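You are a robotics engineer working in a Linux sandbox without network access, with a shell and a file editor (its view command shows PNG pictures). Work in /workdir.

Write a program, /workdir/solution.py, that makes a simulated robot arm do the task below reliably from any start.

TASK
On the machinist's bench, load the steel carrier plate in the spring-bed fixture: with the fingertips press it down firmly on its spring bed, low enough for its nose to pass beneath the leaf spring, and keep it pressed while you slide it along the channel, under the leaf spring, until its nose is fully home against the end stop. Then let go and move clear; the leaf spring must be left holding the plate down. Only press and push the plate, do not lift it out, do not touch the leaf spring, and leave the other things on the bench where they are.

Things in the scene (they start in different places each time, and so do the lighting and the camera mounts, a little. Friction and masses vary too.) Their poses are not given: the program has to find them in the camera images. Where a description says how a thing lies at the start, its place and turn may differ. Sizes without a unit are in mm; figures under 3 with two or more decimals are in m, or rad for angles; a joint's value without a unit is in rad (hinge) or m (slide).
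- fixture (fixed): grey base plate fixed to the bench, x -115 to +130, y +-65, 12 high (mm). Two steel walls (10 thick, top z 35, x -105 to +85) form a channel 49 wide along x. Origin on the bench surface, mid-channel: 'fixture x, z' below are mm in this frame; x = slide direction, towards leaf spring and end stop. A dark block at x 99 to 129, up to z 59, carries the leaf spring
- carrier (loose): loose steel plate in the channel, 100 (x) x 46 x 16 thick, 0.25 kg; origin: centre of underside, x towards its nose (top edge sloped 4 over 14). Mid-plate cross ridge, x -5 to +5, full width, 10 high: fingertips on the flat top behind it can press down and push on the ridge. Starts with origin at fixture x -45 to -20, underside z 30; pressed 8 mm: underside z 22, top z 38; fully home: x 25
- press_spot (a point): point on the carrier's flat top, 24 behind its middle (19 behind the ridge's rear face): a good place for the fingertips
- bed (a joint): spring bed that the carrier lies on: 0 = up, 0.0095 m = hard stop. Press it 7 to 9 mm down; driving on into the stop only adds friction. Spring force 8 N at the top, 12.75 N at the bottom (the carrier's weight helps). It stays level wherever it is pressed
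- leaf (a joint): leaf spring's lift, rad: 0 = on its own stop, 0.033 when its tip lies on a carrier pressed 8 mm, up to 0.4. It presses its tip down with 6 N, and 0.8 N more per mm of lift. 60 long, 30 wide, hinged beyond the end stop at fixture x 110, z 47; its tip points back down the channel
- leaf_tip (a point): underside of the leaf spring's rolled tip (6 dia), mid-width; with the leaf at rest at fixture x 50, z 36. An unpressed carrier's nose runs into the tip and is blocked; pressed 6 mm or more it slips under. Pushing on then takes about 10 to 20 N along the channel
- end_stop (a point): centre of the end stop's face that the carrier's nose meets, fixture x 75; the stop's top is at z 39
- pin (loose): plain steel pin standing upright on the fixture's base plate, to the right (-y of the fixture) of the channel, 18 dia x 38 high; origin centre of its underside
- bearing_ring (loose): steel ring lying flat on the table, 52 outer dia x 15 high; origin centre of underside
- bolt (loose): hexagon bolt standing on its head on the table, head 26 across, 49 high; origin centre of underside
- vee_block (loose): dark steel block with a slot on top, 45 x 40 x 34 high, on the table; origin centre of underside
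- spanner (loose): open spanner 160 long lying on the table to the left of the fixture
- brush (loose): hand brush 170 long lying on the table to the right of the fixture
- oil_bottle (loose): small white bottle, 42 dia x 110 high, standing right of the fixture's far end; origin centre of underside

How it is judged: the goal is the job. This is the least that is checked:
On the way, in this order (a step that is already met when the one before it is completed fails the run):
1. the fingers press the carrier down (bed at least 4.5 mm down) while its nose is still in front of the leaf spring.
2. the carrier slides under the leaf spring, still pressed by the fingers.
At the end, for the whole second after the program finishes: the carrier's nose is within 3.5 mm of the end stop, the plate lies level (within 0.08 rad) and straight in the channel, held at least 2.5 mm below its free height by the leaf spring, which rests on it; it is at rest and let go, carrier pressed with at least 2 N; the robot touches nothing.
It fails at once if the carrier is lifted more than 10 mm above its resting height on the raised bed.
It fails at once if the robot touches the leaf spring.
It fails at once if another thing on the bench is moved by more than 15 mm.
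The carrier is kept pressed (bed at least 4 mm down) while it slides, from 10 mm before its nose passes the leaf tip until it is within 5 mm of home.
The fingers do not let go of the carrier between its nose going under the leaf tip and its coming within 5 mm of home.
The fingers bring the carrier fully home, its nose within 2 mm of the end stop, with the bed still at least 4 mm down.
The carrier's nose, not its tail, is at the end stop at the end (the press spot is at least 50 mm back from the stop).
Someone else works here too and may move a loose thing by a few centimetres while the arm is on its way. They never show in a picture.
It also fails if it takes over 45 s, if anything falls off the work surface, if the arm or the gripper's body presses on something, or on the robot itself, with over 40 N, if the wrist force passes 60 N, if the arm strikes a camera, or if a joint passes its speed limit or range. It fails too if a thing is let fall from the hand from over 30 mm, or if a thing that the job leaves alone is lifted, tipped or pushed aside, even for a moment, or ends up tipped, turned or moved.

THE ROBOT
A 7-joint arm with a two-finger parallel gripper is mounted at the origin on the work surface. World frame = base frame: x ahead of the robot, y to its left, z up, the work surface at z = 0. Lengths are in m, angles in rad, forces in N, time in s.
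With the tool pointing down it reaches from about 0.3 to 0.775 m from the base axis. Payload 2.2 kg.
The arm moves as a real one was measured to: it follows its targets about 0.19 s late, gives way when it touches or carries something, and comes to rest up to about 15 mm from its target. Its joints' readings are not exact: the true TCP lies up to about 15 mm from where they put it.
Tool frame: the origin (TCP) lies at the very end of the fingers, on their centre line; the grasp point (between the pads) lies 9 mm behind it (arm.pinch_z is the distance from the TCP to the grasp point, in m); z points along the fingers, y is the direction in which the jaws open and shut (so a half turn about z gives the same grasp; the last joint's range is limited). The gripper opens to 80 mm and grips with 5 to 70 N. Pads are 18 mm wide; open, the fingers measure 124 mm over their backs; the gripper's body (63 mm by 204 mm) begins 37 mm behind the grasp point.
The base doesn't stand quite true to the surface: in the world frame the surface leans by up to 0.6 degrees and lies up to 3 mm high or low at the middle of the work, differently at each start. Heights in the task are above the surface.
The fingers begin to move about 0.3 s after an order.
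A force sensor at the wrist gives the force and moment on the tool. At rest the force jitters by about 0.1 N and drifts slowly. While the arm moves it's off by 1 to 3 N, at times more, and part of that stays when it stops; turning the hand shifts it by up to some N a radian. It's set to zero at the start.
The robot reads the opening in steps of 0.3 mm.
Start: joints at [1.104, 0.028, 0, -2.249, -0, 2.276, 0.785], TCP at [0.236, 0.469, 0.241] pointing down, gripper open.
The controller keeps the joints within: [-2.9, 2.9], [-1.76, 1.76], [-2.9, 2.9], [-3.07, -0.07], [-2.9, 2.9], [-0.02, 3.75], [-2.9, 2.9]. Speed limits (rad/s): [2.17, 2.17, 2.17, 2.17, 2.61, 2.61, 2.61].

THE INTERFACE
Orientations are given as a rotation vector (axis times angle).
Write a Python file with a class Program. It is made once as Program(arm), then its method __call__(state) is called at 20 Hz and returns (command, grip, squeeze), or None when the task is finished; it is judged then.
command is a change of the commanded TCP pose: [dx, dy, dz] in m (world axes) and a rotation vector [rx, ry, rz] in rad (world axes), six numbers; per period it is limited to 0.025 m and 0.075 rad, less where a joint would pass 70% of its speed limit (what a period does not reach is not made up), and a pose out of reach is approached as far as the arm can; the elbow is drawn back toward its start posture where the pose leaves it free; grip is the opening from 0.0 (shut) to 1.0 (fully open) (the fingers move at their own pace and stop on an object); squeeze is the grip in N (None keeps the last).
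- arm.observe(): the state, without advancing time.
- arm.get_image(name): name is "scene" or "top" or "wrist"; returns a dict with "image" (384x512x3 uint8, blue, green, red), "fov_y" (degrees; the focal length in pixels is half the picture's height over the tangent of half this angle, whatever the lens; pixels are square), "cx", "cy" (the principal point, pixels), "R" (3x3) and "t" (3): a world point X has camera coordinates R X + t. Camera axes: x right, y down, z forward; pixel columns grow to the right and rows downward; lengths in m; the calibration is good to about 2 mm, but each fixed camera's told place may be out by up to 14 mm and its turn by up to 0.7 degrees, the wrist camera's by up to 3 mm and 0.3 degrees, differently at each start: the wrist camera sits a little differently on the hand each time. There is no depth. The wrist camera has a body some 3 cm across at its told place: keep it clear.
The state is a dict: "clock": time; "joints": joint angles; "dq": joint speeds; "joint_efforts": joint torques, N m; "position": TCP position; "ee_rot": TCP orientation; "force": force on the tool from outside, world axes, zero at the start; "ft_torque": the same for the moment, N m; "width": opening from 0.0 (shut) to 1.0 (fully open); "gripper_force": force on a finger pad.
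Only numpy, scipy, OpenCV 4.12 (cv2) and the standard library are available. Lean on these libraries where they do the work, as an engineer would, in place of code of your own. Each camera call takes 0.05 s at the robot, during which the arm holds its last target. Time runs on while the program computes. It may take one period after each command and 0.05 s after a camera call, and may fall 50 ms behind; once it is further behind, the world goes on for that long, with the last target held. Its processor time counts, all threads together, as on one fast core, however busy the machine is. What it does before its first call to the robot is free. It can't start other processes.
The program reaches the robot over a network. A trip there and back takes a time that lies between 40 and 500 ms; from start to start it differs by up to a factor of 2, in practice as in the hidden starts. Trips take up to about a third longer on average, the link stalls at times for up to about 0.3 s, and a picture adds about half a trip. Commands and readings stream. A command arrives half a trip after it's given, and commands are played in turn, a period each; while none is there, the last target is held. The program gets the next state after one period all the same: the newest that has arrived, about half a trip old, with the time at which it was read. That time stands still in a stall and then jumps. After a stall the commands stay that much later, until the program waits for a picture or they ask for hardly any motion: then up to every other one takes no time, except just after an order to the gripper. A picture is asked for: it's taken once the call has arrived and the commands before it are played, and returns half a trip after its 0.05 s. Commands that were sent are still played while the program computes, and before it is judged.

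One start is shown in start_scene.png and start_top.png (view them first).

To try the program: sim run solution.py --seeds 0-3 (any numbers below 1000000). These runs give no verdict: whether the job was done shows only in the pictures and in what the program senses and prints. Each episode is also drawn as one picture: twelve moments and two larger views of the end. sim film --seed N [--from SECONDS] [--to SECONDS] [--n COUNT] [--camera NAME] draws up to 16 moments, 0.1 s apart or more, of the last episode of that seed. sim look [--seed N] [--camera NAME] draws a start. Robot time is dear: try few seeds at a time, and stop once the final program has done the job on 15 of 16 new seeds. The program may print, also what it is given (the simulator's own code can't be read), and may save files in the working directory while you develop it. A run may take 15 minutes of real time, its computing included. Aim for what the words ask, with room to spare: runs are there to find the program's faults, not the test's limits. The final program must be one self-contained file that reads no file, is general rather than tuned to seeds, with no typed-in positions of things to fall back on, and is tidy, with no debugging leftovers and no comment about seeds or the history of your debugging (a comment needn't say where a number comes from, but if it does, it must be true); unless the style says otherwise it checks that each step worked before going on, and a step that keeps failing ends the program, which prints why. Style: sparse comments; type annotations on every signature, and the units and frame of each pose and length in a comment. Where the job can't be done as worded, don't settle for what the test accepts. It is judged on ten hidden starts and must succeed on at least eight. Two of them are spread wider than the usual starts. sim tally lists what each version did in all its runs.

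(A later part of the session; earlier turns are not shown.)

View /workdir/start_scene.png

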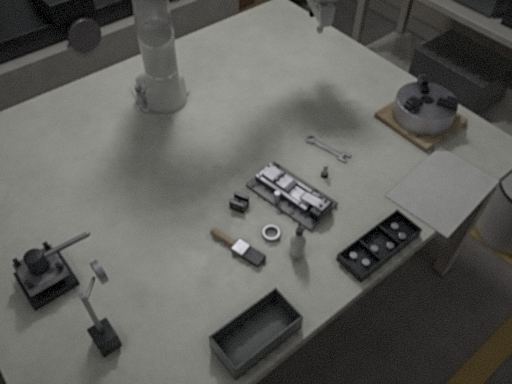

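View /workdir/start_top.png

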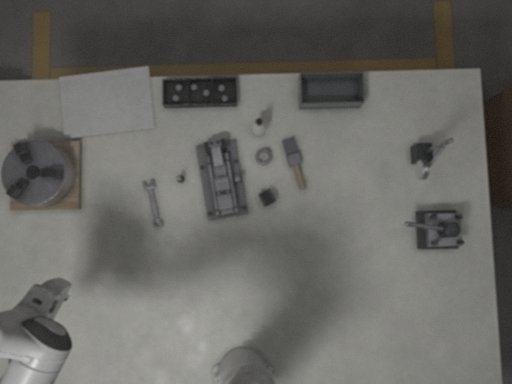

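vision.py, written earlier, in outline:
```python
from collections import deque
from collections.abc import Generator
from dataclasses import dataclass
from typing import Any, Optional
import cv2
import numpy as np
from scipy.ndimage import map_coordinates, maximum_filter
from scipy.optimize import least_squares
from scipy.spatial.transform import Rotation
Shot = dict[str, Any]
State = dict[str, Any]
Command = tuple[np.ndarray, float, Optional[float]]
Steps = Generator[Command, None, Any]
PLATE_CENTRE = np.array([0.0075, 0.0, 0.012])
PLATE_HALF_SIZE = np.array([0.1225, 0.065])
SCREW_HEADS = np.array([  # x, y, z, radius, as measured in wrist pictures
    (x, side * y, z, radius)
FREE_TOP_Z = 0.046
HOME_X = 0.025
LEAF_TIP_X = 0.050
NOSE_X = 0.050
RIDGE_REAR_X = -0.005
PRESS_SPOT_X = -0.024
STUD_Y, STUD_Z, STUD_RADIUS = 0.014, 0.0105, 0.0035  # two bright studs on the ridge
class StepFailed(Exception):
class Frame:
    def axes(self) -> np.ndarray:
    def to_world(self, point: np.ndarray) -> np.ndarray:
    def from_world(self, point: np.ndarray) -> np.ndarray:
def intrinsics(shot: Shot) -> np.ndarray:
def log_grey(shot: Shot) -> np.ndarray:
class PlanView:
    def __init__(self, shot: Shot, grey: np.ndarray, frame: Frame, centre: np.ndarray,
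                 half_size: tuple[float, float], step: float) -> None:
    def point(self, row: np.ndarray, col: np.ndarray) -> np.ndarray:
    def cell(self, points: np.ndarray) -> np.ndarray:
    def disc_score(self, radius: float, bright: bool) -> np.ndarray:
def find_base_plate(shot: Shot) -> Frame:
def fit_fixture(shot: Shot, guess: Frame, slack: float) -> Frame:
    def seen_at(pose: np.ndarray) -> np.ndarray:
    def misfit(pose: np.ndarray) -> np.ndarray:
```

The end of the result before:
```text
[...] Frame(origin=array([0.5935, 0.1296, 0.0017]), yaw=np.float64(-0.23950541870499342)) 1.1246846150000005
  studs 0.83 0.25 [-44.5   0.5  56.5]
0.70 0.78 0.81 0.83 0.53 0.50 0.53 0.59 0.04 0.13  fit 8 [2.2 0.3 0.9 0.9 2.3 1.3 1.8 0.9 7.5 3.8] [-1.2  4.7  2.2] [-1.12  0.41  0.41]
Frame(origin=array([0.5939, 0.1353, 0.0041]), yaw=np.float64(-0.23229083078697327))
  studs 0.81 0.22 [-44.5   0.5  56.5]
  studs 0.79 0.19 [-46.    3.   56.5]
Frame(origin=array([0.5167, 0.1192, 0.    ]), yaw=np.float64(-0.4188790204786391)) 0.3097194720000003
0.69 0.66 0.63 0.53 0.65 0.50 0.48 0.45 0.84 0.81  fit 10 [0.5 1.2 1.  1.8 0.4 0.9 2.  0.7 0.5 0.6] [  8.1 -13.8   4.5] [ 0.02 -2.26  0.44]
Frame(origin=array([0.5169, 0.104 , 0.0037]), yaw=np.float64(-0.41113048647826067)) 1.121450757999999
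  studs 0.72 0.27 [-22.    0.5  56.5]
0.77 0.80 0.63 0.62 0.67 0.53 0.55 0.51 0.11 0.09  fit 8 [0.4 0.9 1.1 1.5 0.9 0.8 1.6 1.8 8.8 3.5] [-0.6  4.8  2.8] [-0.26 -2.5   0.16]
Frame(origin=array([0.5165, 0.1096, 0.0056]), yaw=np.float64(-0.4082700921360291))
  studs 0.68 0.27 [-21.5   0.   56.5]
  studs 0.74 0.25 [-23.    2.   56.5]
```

```bash
cd /workdir; cat > probe2.py <<'E'
import pickle, time
np.set_printoptions(precision=4,suppress=True)
class Program:
    def __init__(s,arm):
        s.arm=arm; s.g=s.run(); s.rec=[]; s.log=[]; s.ph=''; s.tag=int(time.time()*1000)%100000000
    def __call__(s,st):
        s.st=st
        c=next(s.g,None)
        s.log.append((s.ph,st,s.p.copy()))
        if c is None: pickle.dump((s.F,s.rec,s.log),open(f'/workdir/data/p2_{s.tag}.pkl','wb'))
        return c
    def snap(s,n):
        im=s.arm.get_image(n); st=s.arm.observe(); s.rec.append((n,im,st)); return im
    def step(s,d):
        d=s.F.axes@d; s.p=s.p+d
        yield np.r_[d,0,0,0],0,40
    def wait(s,n):
        for i in range(n): yield np.zeros(6),0,40
    def go(s,p,R,T,grip=0):
        n=int(T*20); p0=s.p; R0=s.R; rv=(R*R0.inv()).as_rotvec(); u0=0
        for i in range(1,n+1):
            x=i/n; u=x**3*(10-15*x+6*x*x)
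            yield np.r_[(p-p0)*(u-u0),rv*(u-u0)],grip,40
            u0=u
        s.p=p; s.R=R
        yield from s.wait(10)
    def pos(s): return s.F.from_world(s.st['position'])
    def f(s): return s.F.axes.T@(s.st['force']-s.f0)
    def run(s):
        s.p=np.array(s.st['position']); s.R=Rotation.from_rotvec(s.st['ee_rot'])
        s.F=F=find_base_plate(s.snap('top'))
        Rf=lambda: Rotation.from_rotvec([0,0,s.F.yaw])*Rotation.from_rotvec([np.pi,0,0])
        yield from s.go(s.F.to_world([.035,0,.24]),Rf(),2.5)
        s.F=fit_fixture(s.snap('wrist'),s.F,.045)
        yield from s.go(s.F.to_world([-.02,0,.14]),Rf(),1)
        im=s.snap('wrist'); s.F=fit_fixture(im,s.F,.015); c=find_carrier(im,s.F)
        yield from s.go(s.F.to_world(c+[-.024,0,.022]),Rf(),1.2)
        c=find_carrier(s.snap('wrist'),s.F); spot=c+[-.024,0,0]; print(spot)
        s.f0=np.mean([l[1]['force'] for l in s.log[-5:]],0)
        s.ph='down'
        while s.f()[2]<18 and s.pos()[2]>.02:
            e=spot-s.pos()
            yield from s.step(np.array([.06*e[0],.06*e[1],-.0005]))
        s.ph='hold'; yield from s.wait(12); zs=s.pos()[2]; s.snap('wrist')
        s.ph='back'
        for i in range(40):
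            yield from s.step(np.array([0,0,.08*(zs+.0015-s.pos()[2])+(.0002 if s.f()[2]>13 else 0)]))
        s.snap('wrist')
        s.ph='slide'; n=0
        while s.f()[0]>-32 and n<200:
            n+=1; p=s.pos()
            yield from s.step(np.array([.0008,.03*(spot[1]-p[1]),.08*(zs+.0015-p[2])]))
        s.ph='home'; yield from s.wait(10); s.snap('wrist')
        s.ph='relax'
        while s.f()[0]<-8: yield from s.step(np.array([-.0005,0,0]))
        s.ph='up'
        for i in range(30): yield from s.step(np.array([0,0,.001]))
        yield from s.go(s.F.to_world([.035,0,.2]),Rf(),1.5)
        im=s.snap('wrist'); s.F2=fit_fixture(im,s.F,.02); find_carrier(im,s.F2,.0065)
E
cat vision.py probe2.py > p2.py; sim run p2.py --seeds 2-3
cat > show.py <<'E'
import pickle,sys,glob,numpy as np,types
from vision import *
class U(pickle.Unpickler):
    def find_class(s,m,n): return Frame if n=='Frame' else super().find_class(m,n)
np.set_printoptions(precision=1,suppress=True,floatmode='fixed')
F,rec,log=U(open(sys.argv[1],'rb')).load()
f0=None
for i,(ph,st,p) in enumerate(log):
    if ph and f0 is None: f0=np.mean([l[1]['force'] for l in log[i-5:i]],0)
    if ph and i%int(sys.argv[2])==0: print(ph,'%.2f'%st['clock'],F.from_world(p)*1e3,F.from_world(st['position'])*1e3,F.axes.T@(st['force']-f0),np.degrees((Rotation.from_matrix(F.axes.T)*Rotation.from_rotvec(st['ee_rot'])*Rotation.from_rotvec([np.pi,0,0])).as_rotvec()))
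E
ls data
```

```text
seed 2: ran (36.63 s, 1.43 s of it while the program computed)
  peaks (forces smoothed over 0.04 s; joint_speed as a share of its limit): {'wrist_N': 38.5, 'joint_speed': 0.25}
  printed:
    0.79 0.76 0.83 0.74 0.55 0.39 0.57 0.55 0.81 0.81  fit 10 [0.5 1.7 1.1 1.4 1.6 1.1 1.1 1.3 0.3 0.2] [ -4.9 -13.9  -2. ] [ 0.79 -0.19  0.93]
    0.72 0.78 0.79 0.84 0.54 0.49 0.55 0.53 0.05 0.07  fit 6 [2.7 0.3 1.7 1.3 3.3 2.  1.9 0.5 3.4 2.9] [-1.6  5.1  2.1] [-0.5   0.52  0.05]
      studs 0.8 0.26 [-31.5   1.   56.5]
      studs 0.82 0.36 [-33.    4.   56.5]
    [-0.057  0.004  0.046]
    0.86 0.81 0.20 0.89 0.57 0.40 0.62 0.55 0.81 0.81  fit 9 [0.7 0.9 4.1 0.6 0.5 1.  1.  1.5 0.3 0.5] [ 2.2 -4.4  1.6] [-1.4  -1.53 -0.05]
      studs 0.82 0.2 [25.  2. 50.]
seed 3: ran (37.06 s, 1.47 s of it while the program computed)
  peaks (forces smoothed over 0.04 s; joint_speed as a share of its limit): {'wrist_N': 39.68, 'joint_speed': 0.25}
  printed:
    0.72 0.69 0.77 0.78 0.52 0.38 0.61 0.59 0.81 0.75  fit 10 [0.5 0.2 1.5 0.9 0.4 0.5 0.9 0.8 0.8 0.2] [ 4.1 -1.6  0.1] [-0.83 -1.5  -1.08]
    0.75 0.76 0.86 0.80 0.52 0.46 0.54 0.57 0.07 0.06  fit 8 [0.4 0.8 0.4 1.6 2.2 1.2 1.1 1.3 1.9 3. ] [2.1 4.  2.1] [-1.82 -1.56  0.4 ]
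      studs 0.72 0.26 [-42.5   0.   56.5]
      studs 0.77 0.46 [-42.    4.   56.5]
    [-0.066  0.004  0.046]
    0.74 0.72 0.06 0.36 0.51 0.40 0.44 0.58 0.79 0.80  fit 7 [1.1 0.6 2.5 2.8 0.4 1.7 3.7 0.9 1.1 1.4] [ 0.  -5.5 -1.2] [-1.29 -0.56 -0.06]
      studs 0.85 0.26 [25.5  2.  50. ]
seed 2 drawn, picture: /workdir/pics/film_7_2.png
seed 3 drawn, picture: /workdir/pics/film_7_3.png
2 run
p0_19725635.pkl
p1_19945822.pkl
p1_19945906.pkl
p1_19945952.pkl
p1_19946013.pkl
p2_20130650.pkl
p2_20130697.pkl
```

```bash
cd /workdir; python3 show.py data/p2_20130650.pkl 4;python3 show.py data/p2_20130697.pkl 6
```

View /workdir/pics/film_7_2.png

```text
down 7.72 [-55.7   1.3  67.5] [-54.2  -1.2  69.3] [ 0.0 -0.0 -0.1] [-0.8  0.6  1.1]
down 8.04 [-56.3   2.5  65.5] [-54.3  -1.0  69.2] [ 0.1  0.1 -0.1] [-0.7  0.6  1.1]
down 8.24 [-56.9   3.6  63.5] [-54.8   0.2  69.0] [-0.2 -0.0 -0.0] [-0.6  0.6  1.0]
down 8.43 [-57.3   4.3  61.5] [-55.6   1.5  67.5] [ 0.2 -0.1 -0.0] [-0.6  0.6  1.0]
down 8.64 [-57.5   4.7  59.5] [-56.4   2.3  65.2] [ 0.5 -0.5 -0.1] [-0.6  0.6  1.0]
down 8.84 [-57.6   5.1  57.5] [-56.9   2.7  63.2] [ 0.2 -0.3  0.2] [-0.5  0.6  0.9]
down 9.04 [-57.5   5.3  55.5] [-57.3   2.9  61.2] [ 0.4 -0.2 -0.1] [-0.5  0.6  0.9]
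down 9.24 [-57.4   5.6  53.5] [-57.7   3.1  59.2] [ 0.2 -0.1 -0.3] [-0.5  0.6  0.8]
down 9.44 [-57.2   5.8  51.5] [-58.0   3.1  57.2] [ 0.3 -0.2  0.0] [-0.5  0.6  0.8]
down 9.64 [-56.9   6.0  49.5] [-58.3   3.1  55.3] [ 0.3 -0.3  0.4] [-0.4  0.7  0.8]
down 9.84 [-56.5   6.2  47.5] [-58.6   3.0  53.3] [ 0.1 -0.3  0.1] [-0.4  0.7  0.8]
down 10.04 [-56.1   6.5  45.5] [-58.9   2.9  51.4] [-0.1  0.0  0.2] [-0.4  0.7  0.7]
down 10.24 [-55.6   6.7  43.5] [-59.2   2.8  49.4] [ 0.2 -0.3  0.0] [-0.4  0.7  0.7]
down 10.44 [-55.1   7.0  41.5] [-59.0   3.0  49.0] [-0.6 -0.5  2.3] [-0.3  0.6  0.7]
down 10.64 [-54.6   7.2  39.5] [-58.8   3.2  48.9] [-1.0 -0.8  3.5] [-0.3  0.6  0.7]
down 10.83 [-54.3   7.4  37.5] [-58.3   3.6  48.8] [-1.2 -1.0  4.2] [-0.2  0.5  0.6]
down 11.04 [-54.1   7.4  35.5] [-57.7   3.9  47.6] [-1.2 -0.8  4.9] [-0.2  0.5  0.6]
down 11.24 [-53.9   7.4  33.5] [-57.3   4.1  46.3] [-1.4 -1.0  5.6] [-0.1  0.4  0.6]
down 11.44 [-53.9   7.4  31.5] [-57.0   4.2  45.2] [-1.6 -1.3  6.2] [-0.1  0.4  0.6]
down 11.64 [-53.9   7.3  29.5] [-57.0   4.2  44.0] [-2.0 -0.8  6.6] [-0.1  0.4  0.5]
down 11.84 [-53.9   7.2  27.5] [-57.0   4.3  42.8] [-1.7 -1.1  7.2] [-0.1  0.4  0.5]
down 12.04 [-53.9   7.2  25.5] [-56.9   4.3  41.6] [-1.9 -1.4  8.0] [-0.0  0.3  0.5]
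down 12.24 [-54.0   7.1  23.5] [-56.9   4.3  40.4] [-1.9 -1.2  8.4] [-0.0  0.3  0.5]
down 12.44 [-54.0   7.0  21.5] [-56.9   4.3  39.3] [-2.1 -1.3  9.1] [0.0 0.3 0.5]
down 12.64 [-54.1   6.9  19.5] [-56.7   4.4  39.2] [-3.1 -2.1 11.5] [0.0 0.2 0.5]
down 12.84 [-54.2   6.9  17.5] [-56.5   4.4  39.1] [-3.3 -2.0 13.0] [0.1 0.2 0.5]
down 13.04 [-54.3   6.8  15.5] [-56.2   4.4  39.1] [-3.9 -2.4 14.5] [0.1 0.1 0.5]
down 13.24 [-54.6   6.7  13.5] [-55.9   4.4  39.1] [-4.6 -2.9 15.8] [0.1 0.1 0.5]
down 13.43 [-54.9   6.6  11.5] [-55.6   4.4  39.0] [-4.9 -3.3 17.5] [0.2 0.0 0.5]
hold 13.64 [-54.9   6.6  11.5] [-55.3   4.4  39.0] [-5.1 -3.3 18.8] [ 0.2 -0.1  0.5]
hold 13.84 [-54.9   6.6  11.5] [-55.2   4.4  39.0] [-5.2 -3.2 18.7] [ 0.2 -0.1  0.5]
hold 14.04 [-54.9   6.6  11.5] [-55.2   4.4  39.0] [-5.1 -3.1 18.6] [ 0.2 -0.1  0.6]
back 14.36 [-54.9   6.6  12.8] [-55.2   4.4  39.0] [-5.2 -3.4 19.0] [ 0.2 -0.1  0.6]
back 14.56 [-54.9   6.6  14.1] [-55.2   4.4  39.0] [-4.9 -3.4 18.7] [ 0.2 -0.1  0.6]
back 14.76 [-54.9   6.6  15.3] [-55.2   4.4  39.0] [-5.1 -3.5 18.8] [ 0.2 -0.1  0.6]
back 14.96 [-54.9   6.6  16.6] [-55.2   4.4  39.0] [-5.3 -3.3 18.8] [ 0.2 -0.1  0.6]
back 15.16 [-54.9   6.6  17.9] [-55.2   4.4  39.0] [-5.4 -3.3 19.0] [ 0.2 -0.1  0.6]
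back 15.36 [-54.9   6.6  19.2] [-55.2   4.4  39.0] [-5.3 -3.4 19.1] [ 0.2 -0.1  0.6]
back 15.56 [-54.9   6.6  20.5] [-55.2   4.4  39.0] [-5.3 -3.4 18.2] [ 0.2 -0.1  0.6]
back 15.76 [-54.9   6.6  21.7] [-55.1   4.4  39.0] [-4.9 -3.1 17.4] [ 0.2 -0.1  0.6]
back 15.96 [-54.9   6.6  23.0] [-55.1   4.4  39.0] [-4.8 -2.9 16.7] [ 0.2 -0.1  0.6]
back 16.16 [-54.9   6.6  24.3] [-55.1   4.4  39.1] [-4.8 -2.9 15.9] [ 0.2 -0.1  0.6]
slide 16.47 [-51.7   6.5  24.7] [-55.1   4.4  39.1] [-4.2 -2.8 14.7] [ 0.2 -0.1  0.6]
slide 16.67 [-48.5   6.5  25.1] [-54.6   4.4  39.2] [-2.7 -1.2  8.5] [ 0.2 -0.1  0.5]
slide 16.79 [-45.3   6.4  25.5] [-53.7   4.4  39.4] [-2.6 -1.4  8.6] [ 0.3 -0.2  0.5]
slide 17.07 [-42.1   6.4  25.8] [-49.7   4.4  39.7] [-2.7 -1.0  8.3] [ 0.4 -0.4  0.3]
slide 17.27 [-38.9   6.3  26.1] [-47.6   4.4  39.6] [-2.7 -1.4  8.4] [ 0.4 -0.5  0.2]
slide 17.47 [-35.7   6.3  26.3] [-44.4   4.3  39.8] [-2.9 -1.8  8.1] [ 0.5 -0.7  0.0]
slide 17.67 [-32.5   6.3  26.5] [-41.0   4.3  39.9] [-2.8 -1.9  8.4] [ 0.5 -0.8 -0.1]
slide 17.87 [-29.3   6.2  26.7] [-37.7   4.2  39.9] [-2.8 -1.6  8.7] [ 0.6 -1.0 -0.2]
slide 18.07 [-26.1   6.2  26.8] [-34.5   4.1  40.0] [-2.7 -1.9  8.8] [ 0.6 -1.1 -0.4]
slide 18.27 [-22.9   6.2  27.0] [-31.5   4.1  40.2] [-3.0 -1.8  8.7] [ 0.6 -1.1 -0.5]
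slide 18.47 [-19.7   6.2  27.0] [-28.4   4.0  40.3] [-3.0 -1.8  9.0] [ 0.6 -1.1 -0.6]
slide 18.67 [-16.5   6.2  27.1] [-25.3   3.9  40.4] [-2.6 -2.0  8.4] [ 0.6 -1.1 -0.8]
slide 18.87 [-13.3   6.2  27.1] [-22.2   3.8  40.5] [-2.7 -1.9  8.4] [ 0.5 -1.1 -0.9]
slide 18.97 [-10.1   6.3  27.1] [-20.7   3.8  40.5] [-2.9 -1.7  8.2] [ 0.5 -1.1 -0.9]
slide 19.27 [-6.9  6.3 27.3] [-17.2   3.7  39.6] [-3.4 -2.3  8.1] [ 0.4 -0.9 -0.9]
slide 19.47 [-3.7  6.3 27.6] [-16.5   3.6  39.5] [-5.1 -2.2  9.2] [ 0.3 -0.7 -0.9]
slide 19.67 [-0.5  6.4 27.9] [-16.3   3.5  39.6] [-6.4 -2.4  9.0] [ 0.2 -0.4 -0.9]
slide 19.87 [ 2.7  6.5 28.2] [-15.9   3.5  39.6] [-8.2 -2.4  9.4] [ 0.1 -0.2 -0.9]
slide 20.07 [ 5.9  6.5 28.5] [-15.1   3.4  39.6] [-7.8 -2.5  8.7] [ 0.0  0.0 -0.8]
slide 20.27 [ 9.1  6.6 28.7] [-9.4  3.3 39.6] [-6.0 -2.1  7.5] [ 0.2 -0.2 -0.9]
slide 20.47 [12.3  6.7 29.0] [-4.6  3.2 39.6] [-5.9 -2.5  7.8] [ 0.2 -0.3 -0.9]
slide 20.67 [15.5  6.8 29.3] [-3.0  3.2 39.7] [-7.2 -2.8  7.6] [ 0.1 -0.1 -0.9]
slide 20.87 [18.7  6.9 29.5] [-2.8  3.2 39.7] [-7.7 -2.8  7.1] [-0.0  0.2 -0.9]
slide 21.07 [21.9  6.9 29.8] [ 2.2  4.4 39.6] [-15.7  -4.7  24.4] [ 0.0  0.2 -0.8]
slide 21.27 [25.1  6.8 30.0] [ 7.4  5.4 39.8] [-3.3 -0.5  3.6] [ 0.1  0.1 -0.8]
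slide 21.47 [28.3  6.6 30.2] [ 8.9  5.7 39.8] [-8.9 -1.9  9.5] [ 0.0  0.2 -0.8]
slide 21.67 [31.5  6.4 30.4] [10.7  5.9 39.8] [-8.6 -1.3  8.9] [ 0.1  0.1 -0.8]
slide 21.87 [34.7  6.1 30.6] [11.5  5.9 39.9] [-9.7 -1.6  7.9] [-0.0  0.4 -0.7]
slide 22.07 [37.9  5.9 30.8] [11.6  5.8 39.9] [-11.0  -1.8   8.6] [-0.1  0.6 -0.6]
slide 22.27 [41.1  5.7 31.0] [11.7  5.7 40.0] [-12.8  -1.7   8.9] [-0.2  0.9 -0.4]
slide 22.47 [44.3  5.5 31.2] [11.8  5.6 40.0] [-14.3  -2.0   9.1] [-0.3  1.2 -0.3]
slide 22.67 [47.5  5.3 31.3] [11.9  5.5 40.1] [-16.2  -2.1   9.7] [-0.4  1.5 -0.2]
slide 22.86 [50.7  5.1 31.4] [11.9  5.4 40.1] [-17.7  -2.1  10.3] [-0.5  1.8 -0.1]
slide 23.07 [53.9  5.0 31.5] [12.0  5.4 40.2] [-19.5  -2.2  10.8] [-0.6  2.1 -0.1]
slide 23.27 [57.1  4.8 31.6] [12.1  5.3 40.3] [-20.9  -2.4  11.3] [-0.7  2.4 -0.1]
slide 23.47 [60.3  4.7 31.7] [12.1  5.2 40.3] [-22.7  -2.6  11.8] [-0.8  2.8 -0.0]
slide 23.67 [63.5  4.5 31.7] [12.2  5.1 40.4] [-24.4  -2.7  12.4] [-0.9  3.1 -0.0]
slide 23.87 [66.7  4.4 31.7] [12.2  5.0 40.5] [-25.8  -2.9  13.0] [-1.0  3.4  0.0]
slide 24.07 [69.9  4.3 31.7] [12.3  4.9 40.5] [-27.6  -3.0  13.4] [-1.2  3.7  0.0]
slide 24.24 [73.1  4.2 31.7] [12.3  4.8 40.6] [-28.9  -2.9  14.1] [-1.3  4.0  0.1]
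slide 24.47 [76.3  4.1 31.6] [12.4  4.7 40.7] [-30.5  -3.4  14.7] [-1.4  4.4  0.1]
home 24.67 [78.7  4.0 31.6] [12.4  4.7 40.7] [-32.2  -3.7  15.3] [-1.5  4.8  0.1]
home 24.87 [78.7  4.0 31.6] [12.5  4.6 40.8] [-33.9  -3.9  15.8] [-1.6  5.1  0.1]
home 25.07 [78.7  4.0 31.6] [12.5  4.5 40.8] [-34.9  -4.0  16.2] [-1.7  5.4  0.2]
relax 25.39 [77.2  4.0 31.6] [12.5  4.5 40.8] [-34.6  -3.7  16.2] [-1.7  5.4  0.2]
relax 25.59 [75.2  4.0 31.6] [12.5  4.5 40.8] [-34.6  -4.2  16.2] [-1.7  5.4  0.2]
relax 25.79 [73.2  4.0 31.6] [12.5  4.5 40.8] [-34.6  -4.4  16.3] [-1.7  5.4  0.2]
relax 25.99 [71.2  4.0 31.6] [12.5  4.5 40.8] [-34.2  -4.7  16.3] [-1.7  5.4  0.2]
relax 26.19 [69.2  4.0 31.6] [12.5  4.5 40.8] [-33.7  -4.7  16.5] [-1.7  5.4  0.2]
relax 26.39 [67.2  4.0 31.6] [12.4  4.5 40.8] [-32.5  -4.4  16.0] [-1.7  5.5  0.2]
relax 26.59 [65.2  4.0 31.6] [12.4  4.5 40.8] [-31.7  -4.2  16.3] [-1.7  5.5  0.2]
relax 26.79 [63.2  4.0 31.6] [12.3  4.5 40.7] [-31.0  -4.3  16.4] [-1.7  5.5  0.2]
relax 26.99 [61.2  4.0 31.6] [12.3  4.5 40.7] [-30.3  -4.0  16.6] [-1.7  5.5  0.2]
relax 27.19 [59.2  4.0 31.6] [12.2  4.5 40.7] [-29.0  -3.9  16.6] [-1.7  5.5  0.2]
relax 27.39 [57.2  4.0 31.6] [12.2  4.5 40.7] [-28.4  -3.8  16.7] [-1.7  5.5  0.2]
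relax 27.59 [55.2  4.0 31.6] [12.1  4.5 40.6] [-27.5  -3.8  17.1] [-1.7  5.5  0.2]
relax 27.79 [53.2  4.0 31.6] [12.1  4.5 40.6] [-26.4  -3.5  17.1] [-1.7  5.5  0.2]
relax 27.99 [51.2  4.0 31.6] [12.0  4.5 40.6] [-25.6  -3.1  16.7] [-1.7  5.4  0.2]
relax 28.19 [49.2  4.0 31.6] [12.0  4.6 40.5] [-24.3  -3.0  16.3] [-1.6  5.2  0.2]
relax 28.36 [47.2  4.0 31.6] [12.0  4.6 40.5] [-23.8  -2.9  16.0] [-1.5  5.0  0.2]
relax 28.59 [45.2  4.0 31.6] [11.9  4.7 40.4] [-22.6  -2.8  15.6] [-1.4  4.8  0.2]
relax 28.79 [43.2  4.0 31.6] [11.9  4.7 40.4] [-21.5  -2.4  15.5] [-1.3  4.6  0.2]
relax 28.99 [41.2  4.0 31.6] [11.9  4.7 40.3] [-20.5  -2.2  15.1] [-1.2  4.4  0.2]
relax 29.19 [39.2  4.0 31.6] [11.8  4.8 40.3] [-19.5  -2.3  14.7] [-1.1  4.2  0.2]
relax 29.39 [37.2  4.0 31.6] [11.8  4.8 40.3] [-18.7  -2.1  14.3] [-1.0  4.0  0.2]
relax 29.59 [35.2  4.0 31.6] [11.8  4.9 40.2] [-17.7  -1.9  14.3] [-0.9  3.8  0.2]
relax 29.79 [33.2  4.0 31.6] [11.7  4.9 40.2] [-16.8  -1.7  13.6] [-0.8  3.6  0.2]
relax 29.99 [31.2  4.0 31.6] [11.7  5.0 40.1] [-15.7  -1.9  13.3] [-0.7  3.4  0.2]
relax 30.19 [29.2  4.0 31.6] [11.7  5.0 40.1] [-14.9  -1.7  12.7] [-0.6  3.2  0.2]
relax 30.39 [27.2  4.0 31.6] [11.6  5.1 40.0] [-13.6  -1.2  12.5] [-0.6  3.0  0.2]
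relax 30.59 [25.2  4.0 31.6] [11.6  5.1 40.0] [-12.7  -1.4  12.2] [-0.5  2.8  0.2]
relax 30.79 [23.2  4.0 31.6] [11.6  5.2 39.9] [-11.6  -1.1  11.5] [-0.4  2.6  0.3]
relax 30.99 [21.2  4.0 31.6] [11.5  5.2 39.9] [-10.5  -1.5  11.1] [-0.3  2.4  0.3]
relax 31.19 [19.2  4.0 31.6] [11.5  5.3 39.8] [-9.7 -1.4 11.2] [-0.2  2.2  0.3]
relax 31.39 [17.2  4.0 31.6] [11.4  5.3 39.8] [-8.3 -1.1 10.6] [-0.1  2.0  0.3]
up 31.59 [17.2  4.0 35.6] [11.3  5.3 39.8] [-7.4 -1.1 10.0] [-0.0  1.8  0.3]
up 31.79 [17.2  4.0 39.6] [11.4  5.4 39.8] [-6.5 -0.7  7.4] [-0.0  1.8  0.3]
up 31.99 [17.2  4.0 43.6] [11.4  5.4 39.9] [-5.9 -0.3  4.9] [-0.0  1.8  0.3]
up 32.19 [17.2  4.0 47.6] [11.4  5.4 40.0] [-5.2  0.0  2.4] [-0.0  1.7  0.3]
up 32.39 [17.2  4.0 51.6] [11.5  5.4 40.2] [-5.6 -0.0  0.9] [-0.0  1.7  0.3]
up 32.59 [17.2  4.0 55.6] [11.5  5.4 41.6] [-5.3 -0.4 -0.4] [0.0 1.6 0.3]
up 32.79 [17.2  4.0 59.6] [11.6  5.4 42.9] [-4.8  0.1 -2.0] [0.1 1.5 0.3]
up 32.99 [17.2  4.0 61.6] [11.6  5.5 44.2] [-4.6  0.0 -3.4] [0.1 1.5 0.3]
up 33.19 [17.2  4.0 61.6] [11.7  5.5 45.5] [-4.4 -0.1 -4.5] [0.2 1.4 0.3]
up 33.39 [17.2  4.0 61.6] [11.9  5.6 48.3] [-5.0 -0.1 -4.9] [0.2 1.3 0.3]
up 33.59 [17.2  4.0 61.6] [17.2  6.5 64.2] [-0.4  0.1 -1.3] [0.5 0.6 0.2]
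up 33.79 [17.2  4.0 61.6] [ 27.2   6.6 100.3] [-0.4 -0.3 -0.1] [ 0.7 -0.1 -0.2]
up 33.99 [17.2  4.0 61.6] [ 31.5   6.6 137.4] [ 0.4 -0.6 -0.3] [ 0.8 -0.2 -0.3]
up 34.18 [17.2  4.0 61.6] [ 34.3   6.0 168.0] [-0.2  0.2  0.5] [ 0.8 -0.3 -0.5]
up 34.39 [17.2  4.0 61.6] [ 36.2   5.0 189.5] [-0.2 -0.0  0.3] [ 0.9 -0.5 -0.6]
up 34.59 [ 35.0  -0.0 200.0] [ 36.5   4.6 195.9] [-0.1  0.2 -0.1] [ 0.9 -0.5 -0.6]
up 34.79 [ 35.0  -0.0 200.0] [ 36.3   4.5 195.9] [-0.0 -0.2 -0.2] [ 0.9 -0.5 -0.6]
down 8.12 [-66.5   0.8  66.5] [-65.9  -0.4  69.3] [ 0.1 -0.1 -0.0] [0.2 0.8 0.0]
down 8.43 [-66.6   2.2  63.5] [-65.6   0.6  69.2] [ 0.0 -0.3  0.2] [0.3 0.7 0.1]
down 8.72 [-66.7   3.1  60.5] [-65.7   2.1  66.8] [ 0.1  0.2 -0.0] [0.4 0.7 0.2]
down 9.02 [-66.7   3.7  57.5] [-66.1   2.7  63.6] [ 0.1  0.1 -0.1] [0.4 0.7 0.4]
down 9.32 [-66.7   4.1  54.5] [-66.4   3.1  60.6] [-0.4  0.1  0.1] [0.4 0.7 0.5]
down 9.62 [-66.5   4.3  51.5] [-66.7   3.5  57.6] [-0.0  0.3  0.2] [0.3 0.7 0.5]
down 9.93 [-66.1   4.4  48.5] [-67.1   3.8  54.6] [0.0 0.1 0.2] [0.3 0.7 0.5]
down 10.22 [-65.7   4.5  45.5] [-67.5   3.9  51.7] [0.1 0.1 0.3] [0.3 0.7 0.5]
down 10.53 [-65.0   4.5  42.5] [-67.9   4.0  48.8] [-0.4  0.3  0.0] [0.3 0.7 0.5]
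down 10.82 [-64.3   4.4  39.5] [-68.3   4.1  45.8] [-0.3  0.2  0.1] [0.3 0.7 0.5]
down 11.12 [-63.5   4.4  36.5] [-68.2   4.1  45.6] [-1.4  0.4  3.1] [0.3 0.6 0.5]
down 11.43 [-62.8   4.4  33.5] [-67.8   4.0  45.2] [-1.7  0.3  4.1] [0.2 0.5 0.5]
down 11.72 [-62.2   4.4  30.5] [-67.4   3.9  43.5] [-2.0  0.5  4.9] [0.2 0.5 0.4]
down 12.03 [-61.9   4.5  27.5] [-66.6   3.8  41.7] [-2.2  0.2  5.8] [0.2 0.4 0.4]
down 12.32 [-61.8   4.6  24.5] [-66.0   3.7  40.0] [-2.1  0.3  6.6] [0.2 0.3 0.5]
down 12.62 [-61.9   4.7  21.5] [-65.6   3.7  38.2] [-2.5 -0.0  7.5] [0.1 0.3 0.5]
down 12.93 [-62.0   4.8  18.5] [-65.4   3.7  36.4] [-2.5  0.3  8.2] [0.1 0.2 0.5]
down 13.22 [-62.3   4.9  15.5] [-64.9   3.7  35.7] [-3.0  0.4 10.5] [0.1 0.1 0.5]
down 13.53 [-62.8   5.0  12.5] [-64.4   3.6  35.7] [-3.2  0.4 12.1] [ 0.1 -0.1  0.5]
down 13.82 [-63.5   5.2   9.5] [-63.8   3.6  35.6] [-3.7  0.2 14.3] [ 0.0 -0.3  0.5]
down 14.12 [-64.5   5.3   6.5] [-63.2   3.5  35.5] [-4.1  0.8 16.3] [ 0.0 -0.4  0.5]
hold 14.43 [-65.2   5.4   4.5] [-62.5   3.5  35.5] [-4.3  0.7 18.4] [-0.0 -0.6  0.5]
hold 14.72 [-65.2   5.4   4.5] [-62.1   3.4  35.4] [-5.0  0.7 19.2] [-0.0 -0.7  0.5]
back 15.22 [-65.2   5.4   5.1] [-62.1   3.4  35.4] [-5.0  0.6 19.3] [-0.0 -0.7  0.5]
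back 15.52 [-65.2   5.4   7.1] [-62.1   3.4  35.4] [-4.9  0.7 19.4] [-0.1 -0.7  0.5]
back 15.82 [-65.2   5.4   9.0] [-62.1   3.4  35.4] [-5.1  0.8 19.2] [-0.1 -0.7  0.5]
back 16.12 [-65.2   5.4  10.9] [-62.1   3.4  35.4] [-5.0  0.7 19.4] [-0.1 -0.7  0.5]
back 16.41 [-65.2   5.4  12.8] [-62.1   3.4  35.4] [-5.0  0.6 19.3] [-0.1 -0.7  0.5]
back 16.72 [-65.2   5.4  14.7] [-62.1   3.4  35.5] [-4.7  0.6 18.0] [-0.1 -0.7  0.5]
back 17.02 [-65.2   5.4  16.6] [-62.0   3.4  35.5] [-4.6  0.7 17.1] [-0.1 -0.7  0.5]
slide 17.45 [-62.0   5.5  17.7] [-62.0   3.4  35.5] [-4.4  0.5 15.8] [-0.1 -0.8  0.5]
slide 17.76 [-57.2   5.6  18.3] [-61.7   3.4  35.7] [-2.8  0.2 10.4] [-0.1 -0.8  0.5]
slide 18.06 [-52.4   5.7  18.9] [-58.7   3.6  35.8] [-3.1 -0.1  9.7] [-0.1 -1.0  0.5]
slide 18.36 [-47.6   5.8  19.4] [-53.3   3.7  35.9] [-2.4  0.3  9.8] [-0.1 -1.3  0.5]
slide 18.66 [-42.8   5.8  19.9] [-47.9   3.7  36.0] [-2.7  0.3  9.5] [-0.1 -1.6  0.5]
slide 18.96 [-38.0   5.9  20.3] [-43.2   3.7  36.1] [-2.5  0.2  9.3] [-0.1 -1.7  0.5]
slide 19.25 [-33.2   5.9  20.6] [-38.6   3.7  36.2] [-2.6 -0.1  9.2] [-0.1 -1.6  0.5]
slide 19.56 [-28.4   6.0  21.0] [-33.8   3.7  36.3] [-2.3  0.1  8.7] [-0.1 -1.6  0.5]
slide 19.86 [-23.6   6.0  21.2] [-29.0   3.7  36.6] [-2.2  0.1  8.7] [-0.1 -1.6  0.5]
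slide 20.16 [-18.8   6.1  21.3] [-24.3   3.7  36.8] [-2.7  0.0  8.4] [-0.0 -1.6  0.5]
slide 20.46 [-14.0   6.2  21.3] [-19.5   3.6  37.0] [-2.3  0.1  8.2] [-0.0 -1.6  0.4]
slide 20.76 [-9.2  6.2 21.3] [-14.9   3.6  37.0] [-2.9 -0.2  7.9] [-0.0 -1.5  0.4]
slide 21.05 [-4.4  6.3 21.4] [-13.4   3.6  36.8] [-5.2 -1.0  9.5] [ 0.0 -1.1  0.4]
slide 21.36 [ 0.4  6.4 21.4] [-12.9   3.6  36.8] [-7.5 -1.1 10.5] [ 0.1 -0.6  0.3]
slide 21.66 [ 5.2  6.5 21.4] [-8.8  3.2 36.9] [-6.1 -0.3  9.6] [ 0.1 -0.6  0.3]
slide 21.96 [10.0  6.7 21.4] [-2.1  2.7 37.0] [-5.9 -0.3  9.4] [ 0.1 -0.8  0.3]
slide 22.26 [14.8  6.9 21.4] [-0.6  2.7 37.1] [-8.7 -1.4 10.9] [ 0.1 -0.4  0.2]
slide 22.56 [19.6  7.2 21.3] [-0.4  2.7 37.1] [-11.2  -2.0  11.9] [0.2 0.2 0.2]
slide 22.85 [24.4  7.4 21.2] [-0.2  2.7 37.2] [-13.4  -1.4  12.8] [0.2 0.7 0.1]
slide 23.16 [29.2  7.6 21.0] [ 5.0  3.2 37.2] [-16.4  -0.1  17.0] [0.3 0.9 0.1]
slide 23.46 [34.0  7.7 20.8] [10.3  3.6 37.4] [-14.0   0.1  14.7] [0.3 1.0 0.1]
slide 23.75 [38.8  7.7 20.6] [10.5  3.6 37.4] [-13.4  -0.6  11.6] [0.4 1.2 0.0]
slide 24.05 [43.6  7.8 20.3] [11.3  3.9 37.5] [-17.7  -0.5  14.8] [0.4 1.7 0.1]
slide 24.35 [48.4  7.8 20.0] [11.4  3.9 37.6] [-20.6  -1.3  15.7] [0.5 2.2 0.1]
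slide 24.66 [53.2  7.8 19.7] [11.4  3.8 37.7] [-23.8  -1.3  16.9] [0.5 2.8 0.2]
slide 24.96 [58.0  7.9 19.3] [11.4  3.6 37.8] [-26.4  -1.5  17.9] [0.5 3.4 0.2]
slide 25.26 [62.8  8.0 18.8] [11.5  3.5 38.0] [-28.9  -1.6  18.9] [0.6 4.0 0.2]
slide 25.56 [67.6  8.1 18.3] [11.5  3.4 38.1] [-31.6  -1.3  20.1] [0.6 4.7 0.2]
home 25.86 [67.6  8.1 18.3] [11.4  3.3 38.2] [-33.4  -1.4  21.0] [0.7 5.2 0.2]
relax 26.30 [66.6  8.1 18.3] [11.4  3.3 38.2] [-33.6  -1.2  21.0] [0.7 5.3 0.2]
relax 26.60 [63.6  8.1 18.3] [11.4  3.3 38.2] [-33.6  -1.1  21.3] [0.7 5.3 0.2]
relax 26.90 [60.6  8.1 18.3] [11.4  3.3 38.2] [-33.7  -1.0  21.2] [0.7 5.3 0.2]
relax 27.20 [57.6  8.1 18.3] [11.4  3.3 38.1] [-32.8  -1.1  21.3] [0.7 5.3 0.2]
relax 27.50 [54.6  8.1 18.3] [11.3  3.3 38.1] [-31.2  -1.0  21.6] [0.7 5.3 0.2]
relax 27.80 [51.6  8.1 18.3] [11.2  3.3 38.0] [-29.9  -1.0  22.3] [0.7 5.3 0.2]
relax 28.10 [48.6  8.1 18.3] [11.2  3.3 38.0] [-28.5  -1.3  22.5] [0.7 5.3 0.2]
relax 28.40 [45.6  8.1 18.3] [11.1  3.3 38.0] [-26.5  -1.4  21.9] [0.7 5.3 0.2]
relax 28.70 [42.6  8.1 18.3] [11.1  3.3 37.9] [-25.0  -0.1  21.5] [0.6 5.1 0.2]
relax 29.00 [39.6  8.1 18.3] [11.0  3.3 37.8] [-23.1   0.7  20.9] [0.6 4.7 0.2]
relax 29.30 [36.6  8.1 18.3] [11.0  3.4 37.7] [-21.4   0.7  20.6] [0.6 4.3 0.2]
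relax 29.60 [33.6  8.1 18.3] [11.0  3.5 37.7] [-19.8   0.6  19.9] [0.5 3.9 0.2]
relax 29.90 [30.6  8.1 18.3] [11.0  3.5 37.6] [-18.1   0.6  19.5] [0.5 3.5 0.3]
relax 30.20 [27.6  8.1 18.3] [11.0  3.6 37.5] [-16.6   0.5  19.1] [0.4 3.2 0.3]
relax 30.50 [24.6  8.1 18.3] [11.0  3.7 37.4] [-15.0   0.6  18.3] [0.4 2.8 0.3]
relax 30.79 [21.6  8.1 18.3] [10.9  3.7 37.3] [-13.4   0.8  18.3] [0.4 2.5 0.3]
relax 31.10 [18.6  8.1 18.3] [10.9  3.8 37.3] [-11.8   0.6  17.4] [0.3 2.1 0.3]
relax 31.40 [15.6  8.1 18.3] [10.8  3.9 37.2] [-10.2   0.8  17.0] [0.3 1.7 0.3]
relax 31.69 [12.6  8.1 18.3] [10.8  4.0 37.2] [-8.7  0.7 16.6] [0.2 1.4 0.3]
up 31.99 [11.6  8.1 22.3] [10.7  4.1 37.1] [-7.1  0.5 15.7] [0.2 1.0 0.3]
up 32.30 [11.6  8.1 28.3] [10.8  4.1 37.2] [-5.9  0.5 11.9] [0.2 0.9 0.3]
up 32.60 [11.6  8.1 34.3] [10.8  4.1 37.4] [-4.8  0.3  8.2] [0.2 0.9 0.3]
up 32.90 [11.6  8.1 40.3] [10.9  4.1 37.5] [-3.5 -0.2  4.6] [0.2 0.9 0.3]
up 33.20 [11.6  8.1 46.3] [11.1  4.1 37.9] [-2.6 -0.0  1.1] [0.2 0.8 0.3]
up 33.50 [11.6  8.1 48.3] [11.2  4.1 39.3] [-3.1 -0.3 -0.5] [0.2 0.7 0.3]
up 33.80 [11.6  8.1 48.3] [11.3  4.1 41.1] [-3.8 -0.0 -3.2] [0.2 0.6 0.3]
up 34.10 [11.6  8.1 48.3] [16.5  3.8 63.6] [ 0.3 -0.1 -1.0] [0.2 0.1 0.3]
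up 34.40 [11.6  8.1 48.3] [ 30.5   3.0 128.0] [-0.4 -0.3 -0.2] [ 0.2 -0.7  0.3]
up 34.69 [11.6  8.1 48.3] [ 36.3   2.7 177.2] [ 0.1 -0.1  0.5] [ 0.3 -0.9  0.4]
up 35.00 [ 35.0  -0.0 200.0] [ 38.5   1.7 196.4] [0.2 0.2 0.3] [ 0.3 -1.0  0.3]
up 35.30 [ 35.0  -0.0 200.0] [ 38.3   1.7 196.4] [-0.1  0.0 -0.1] [ 0.3 -1.0  0.3]
```

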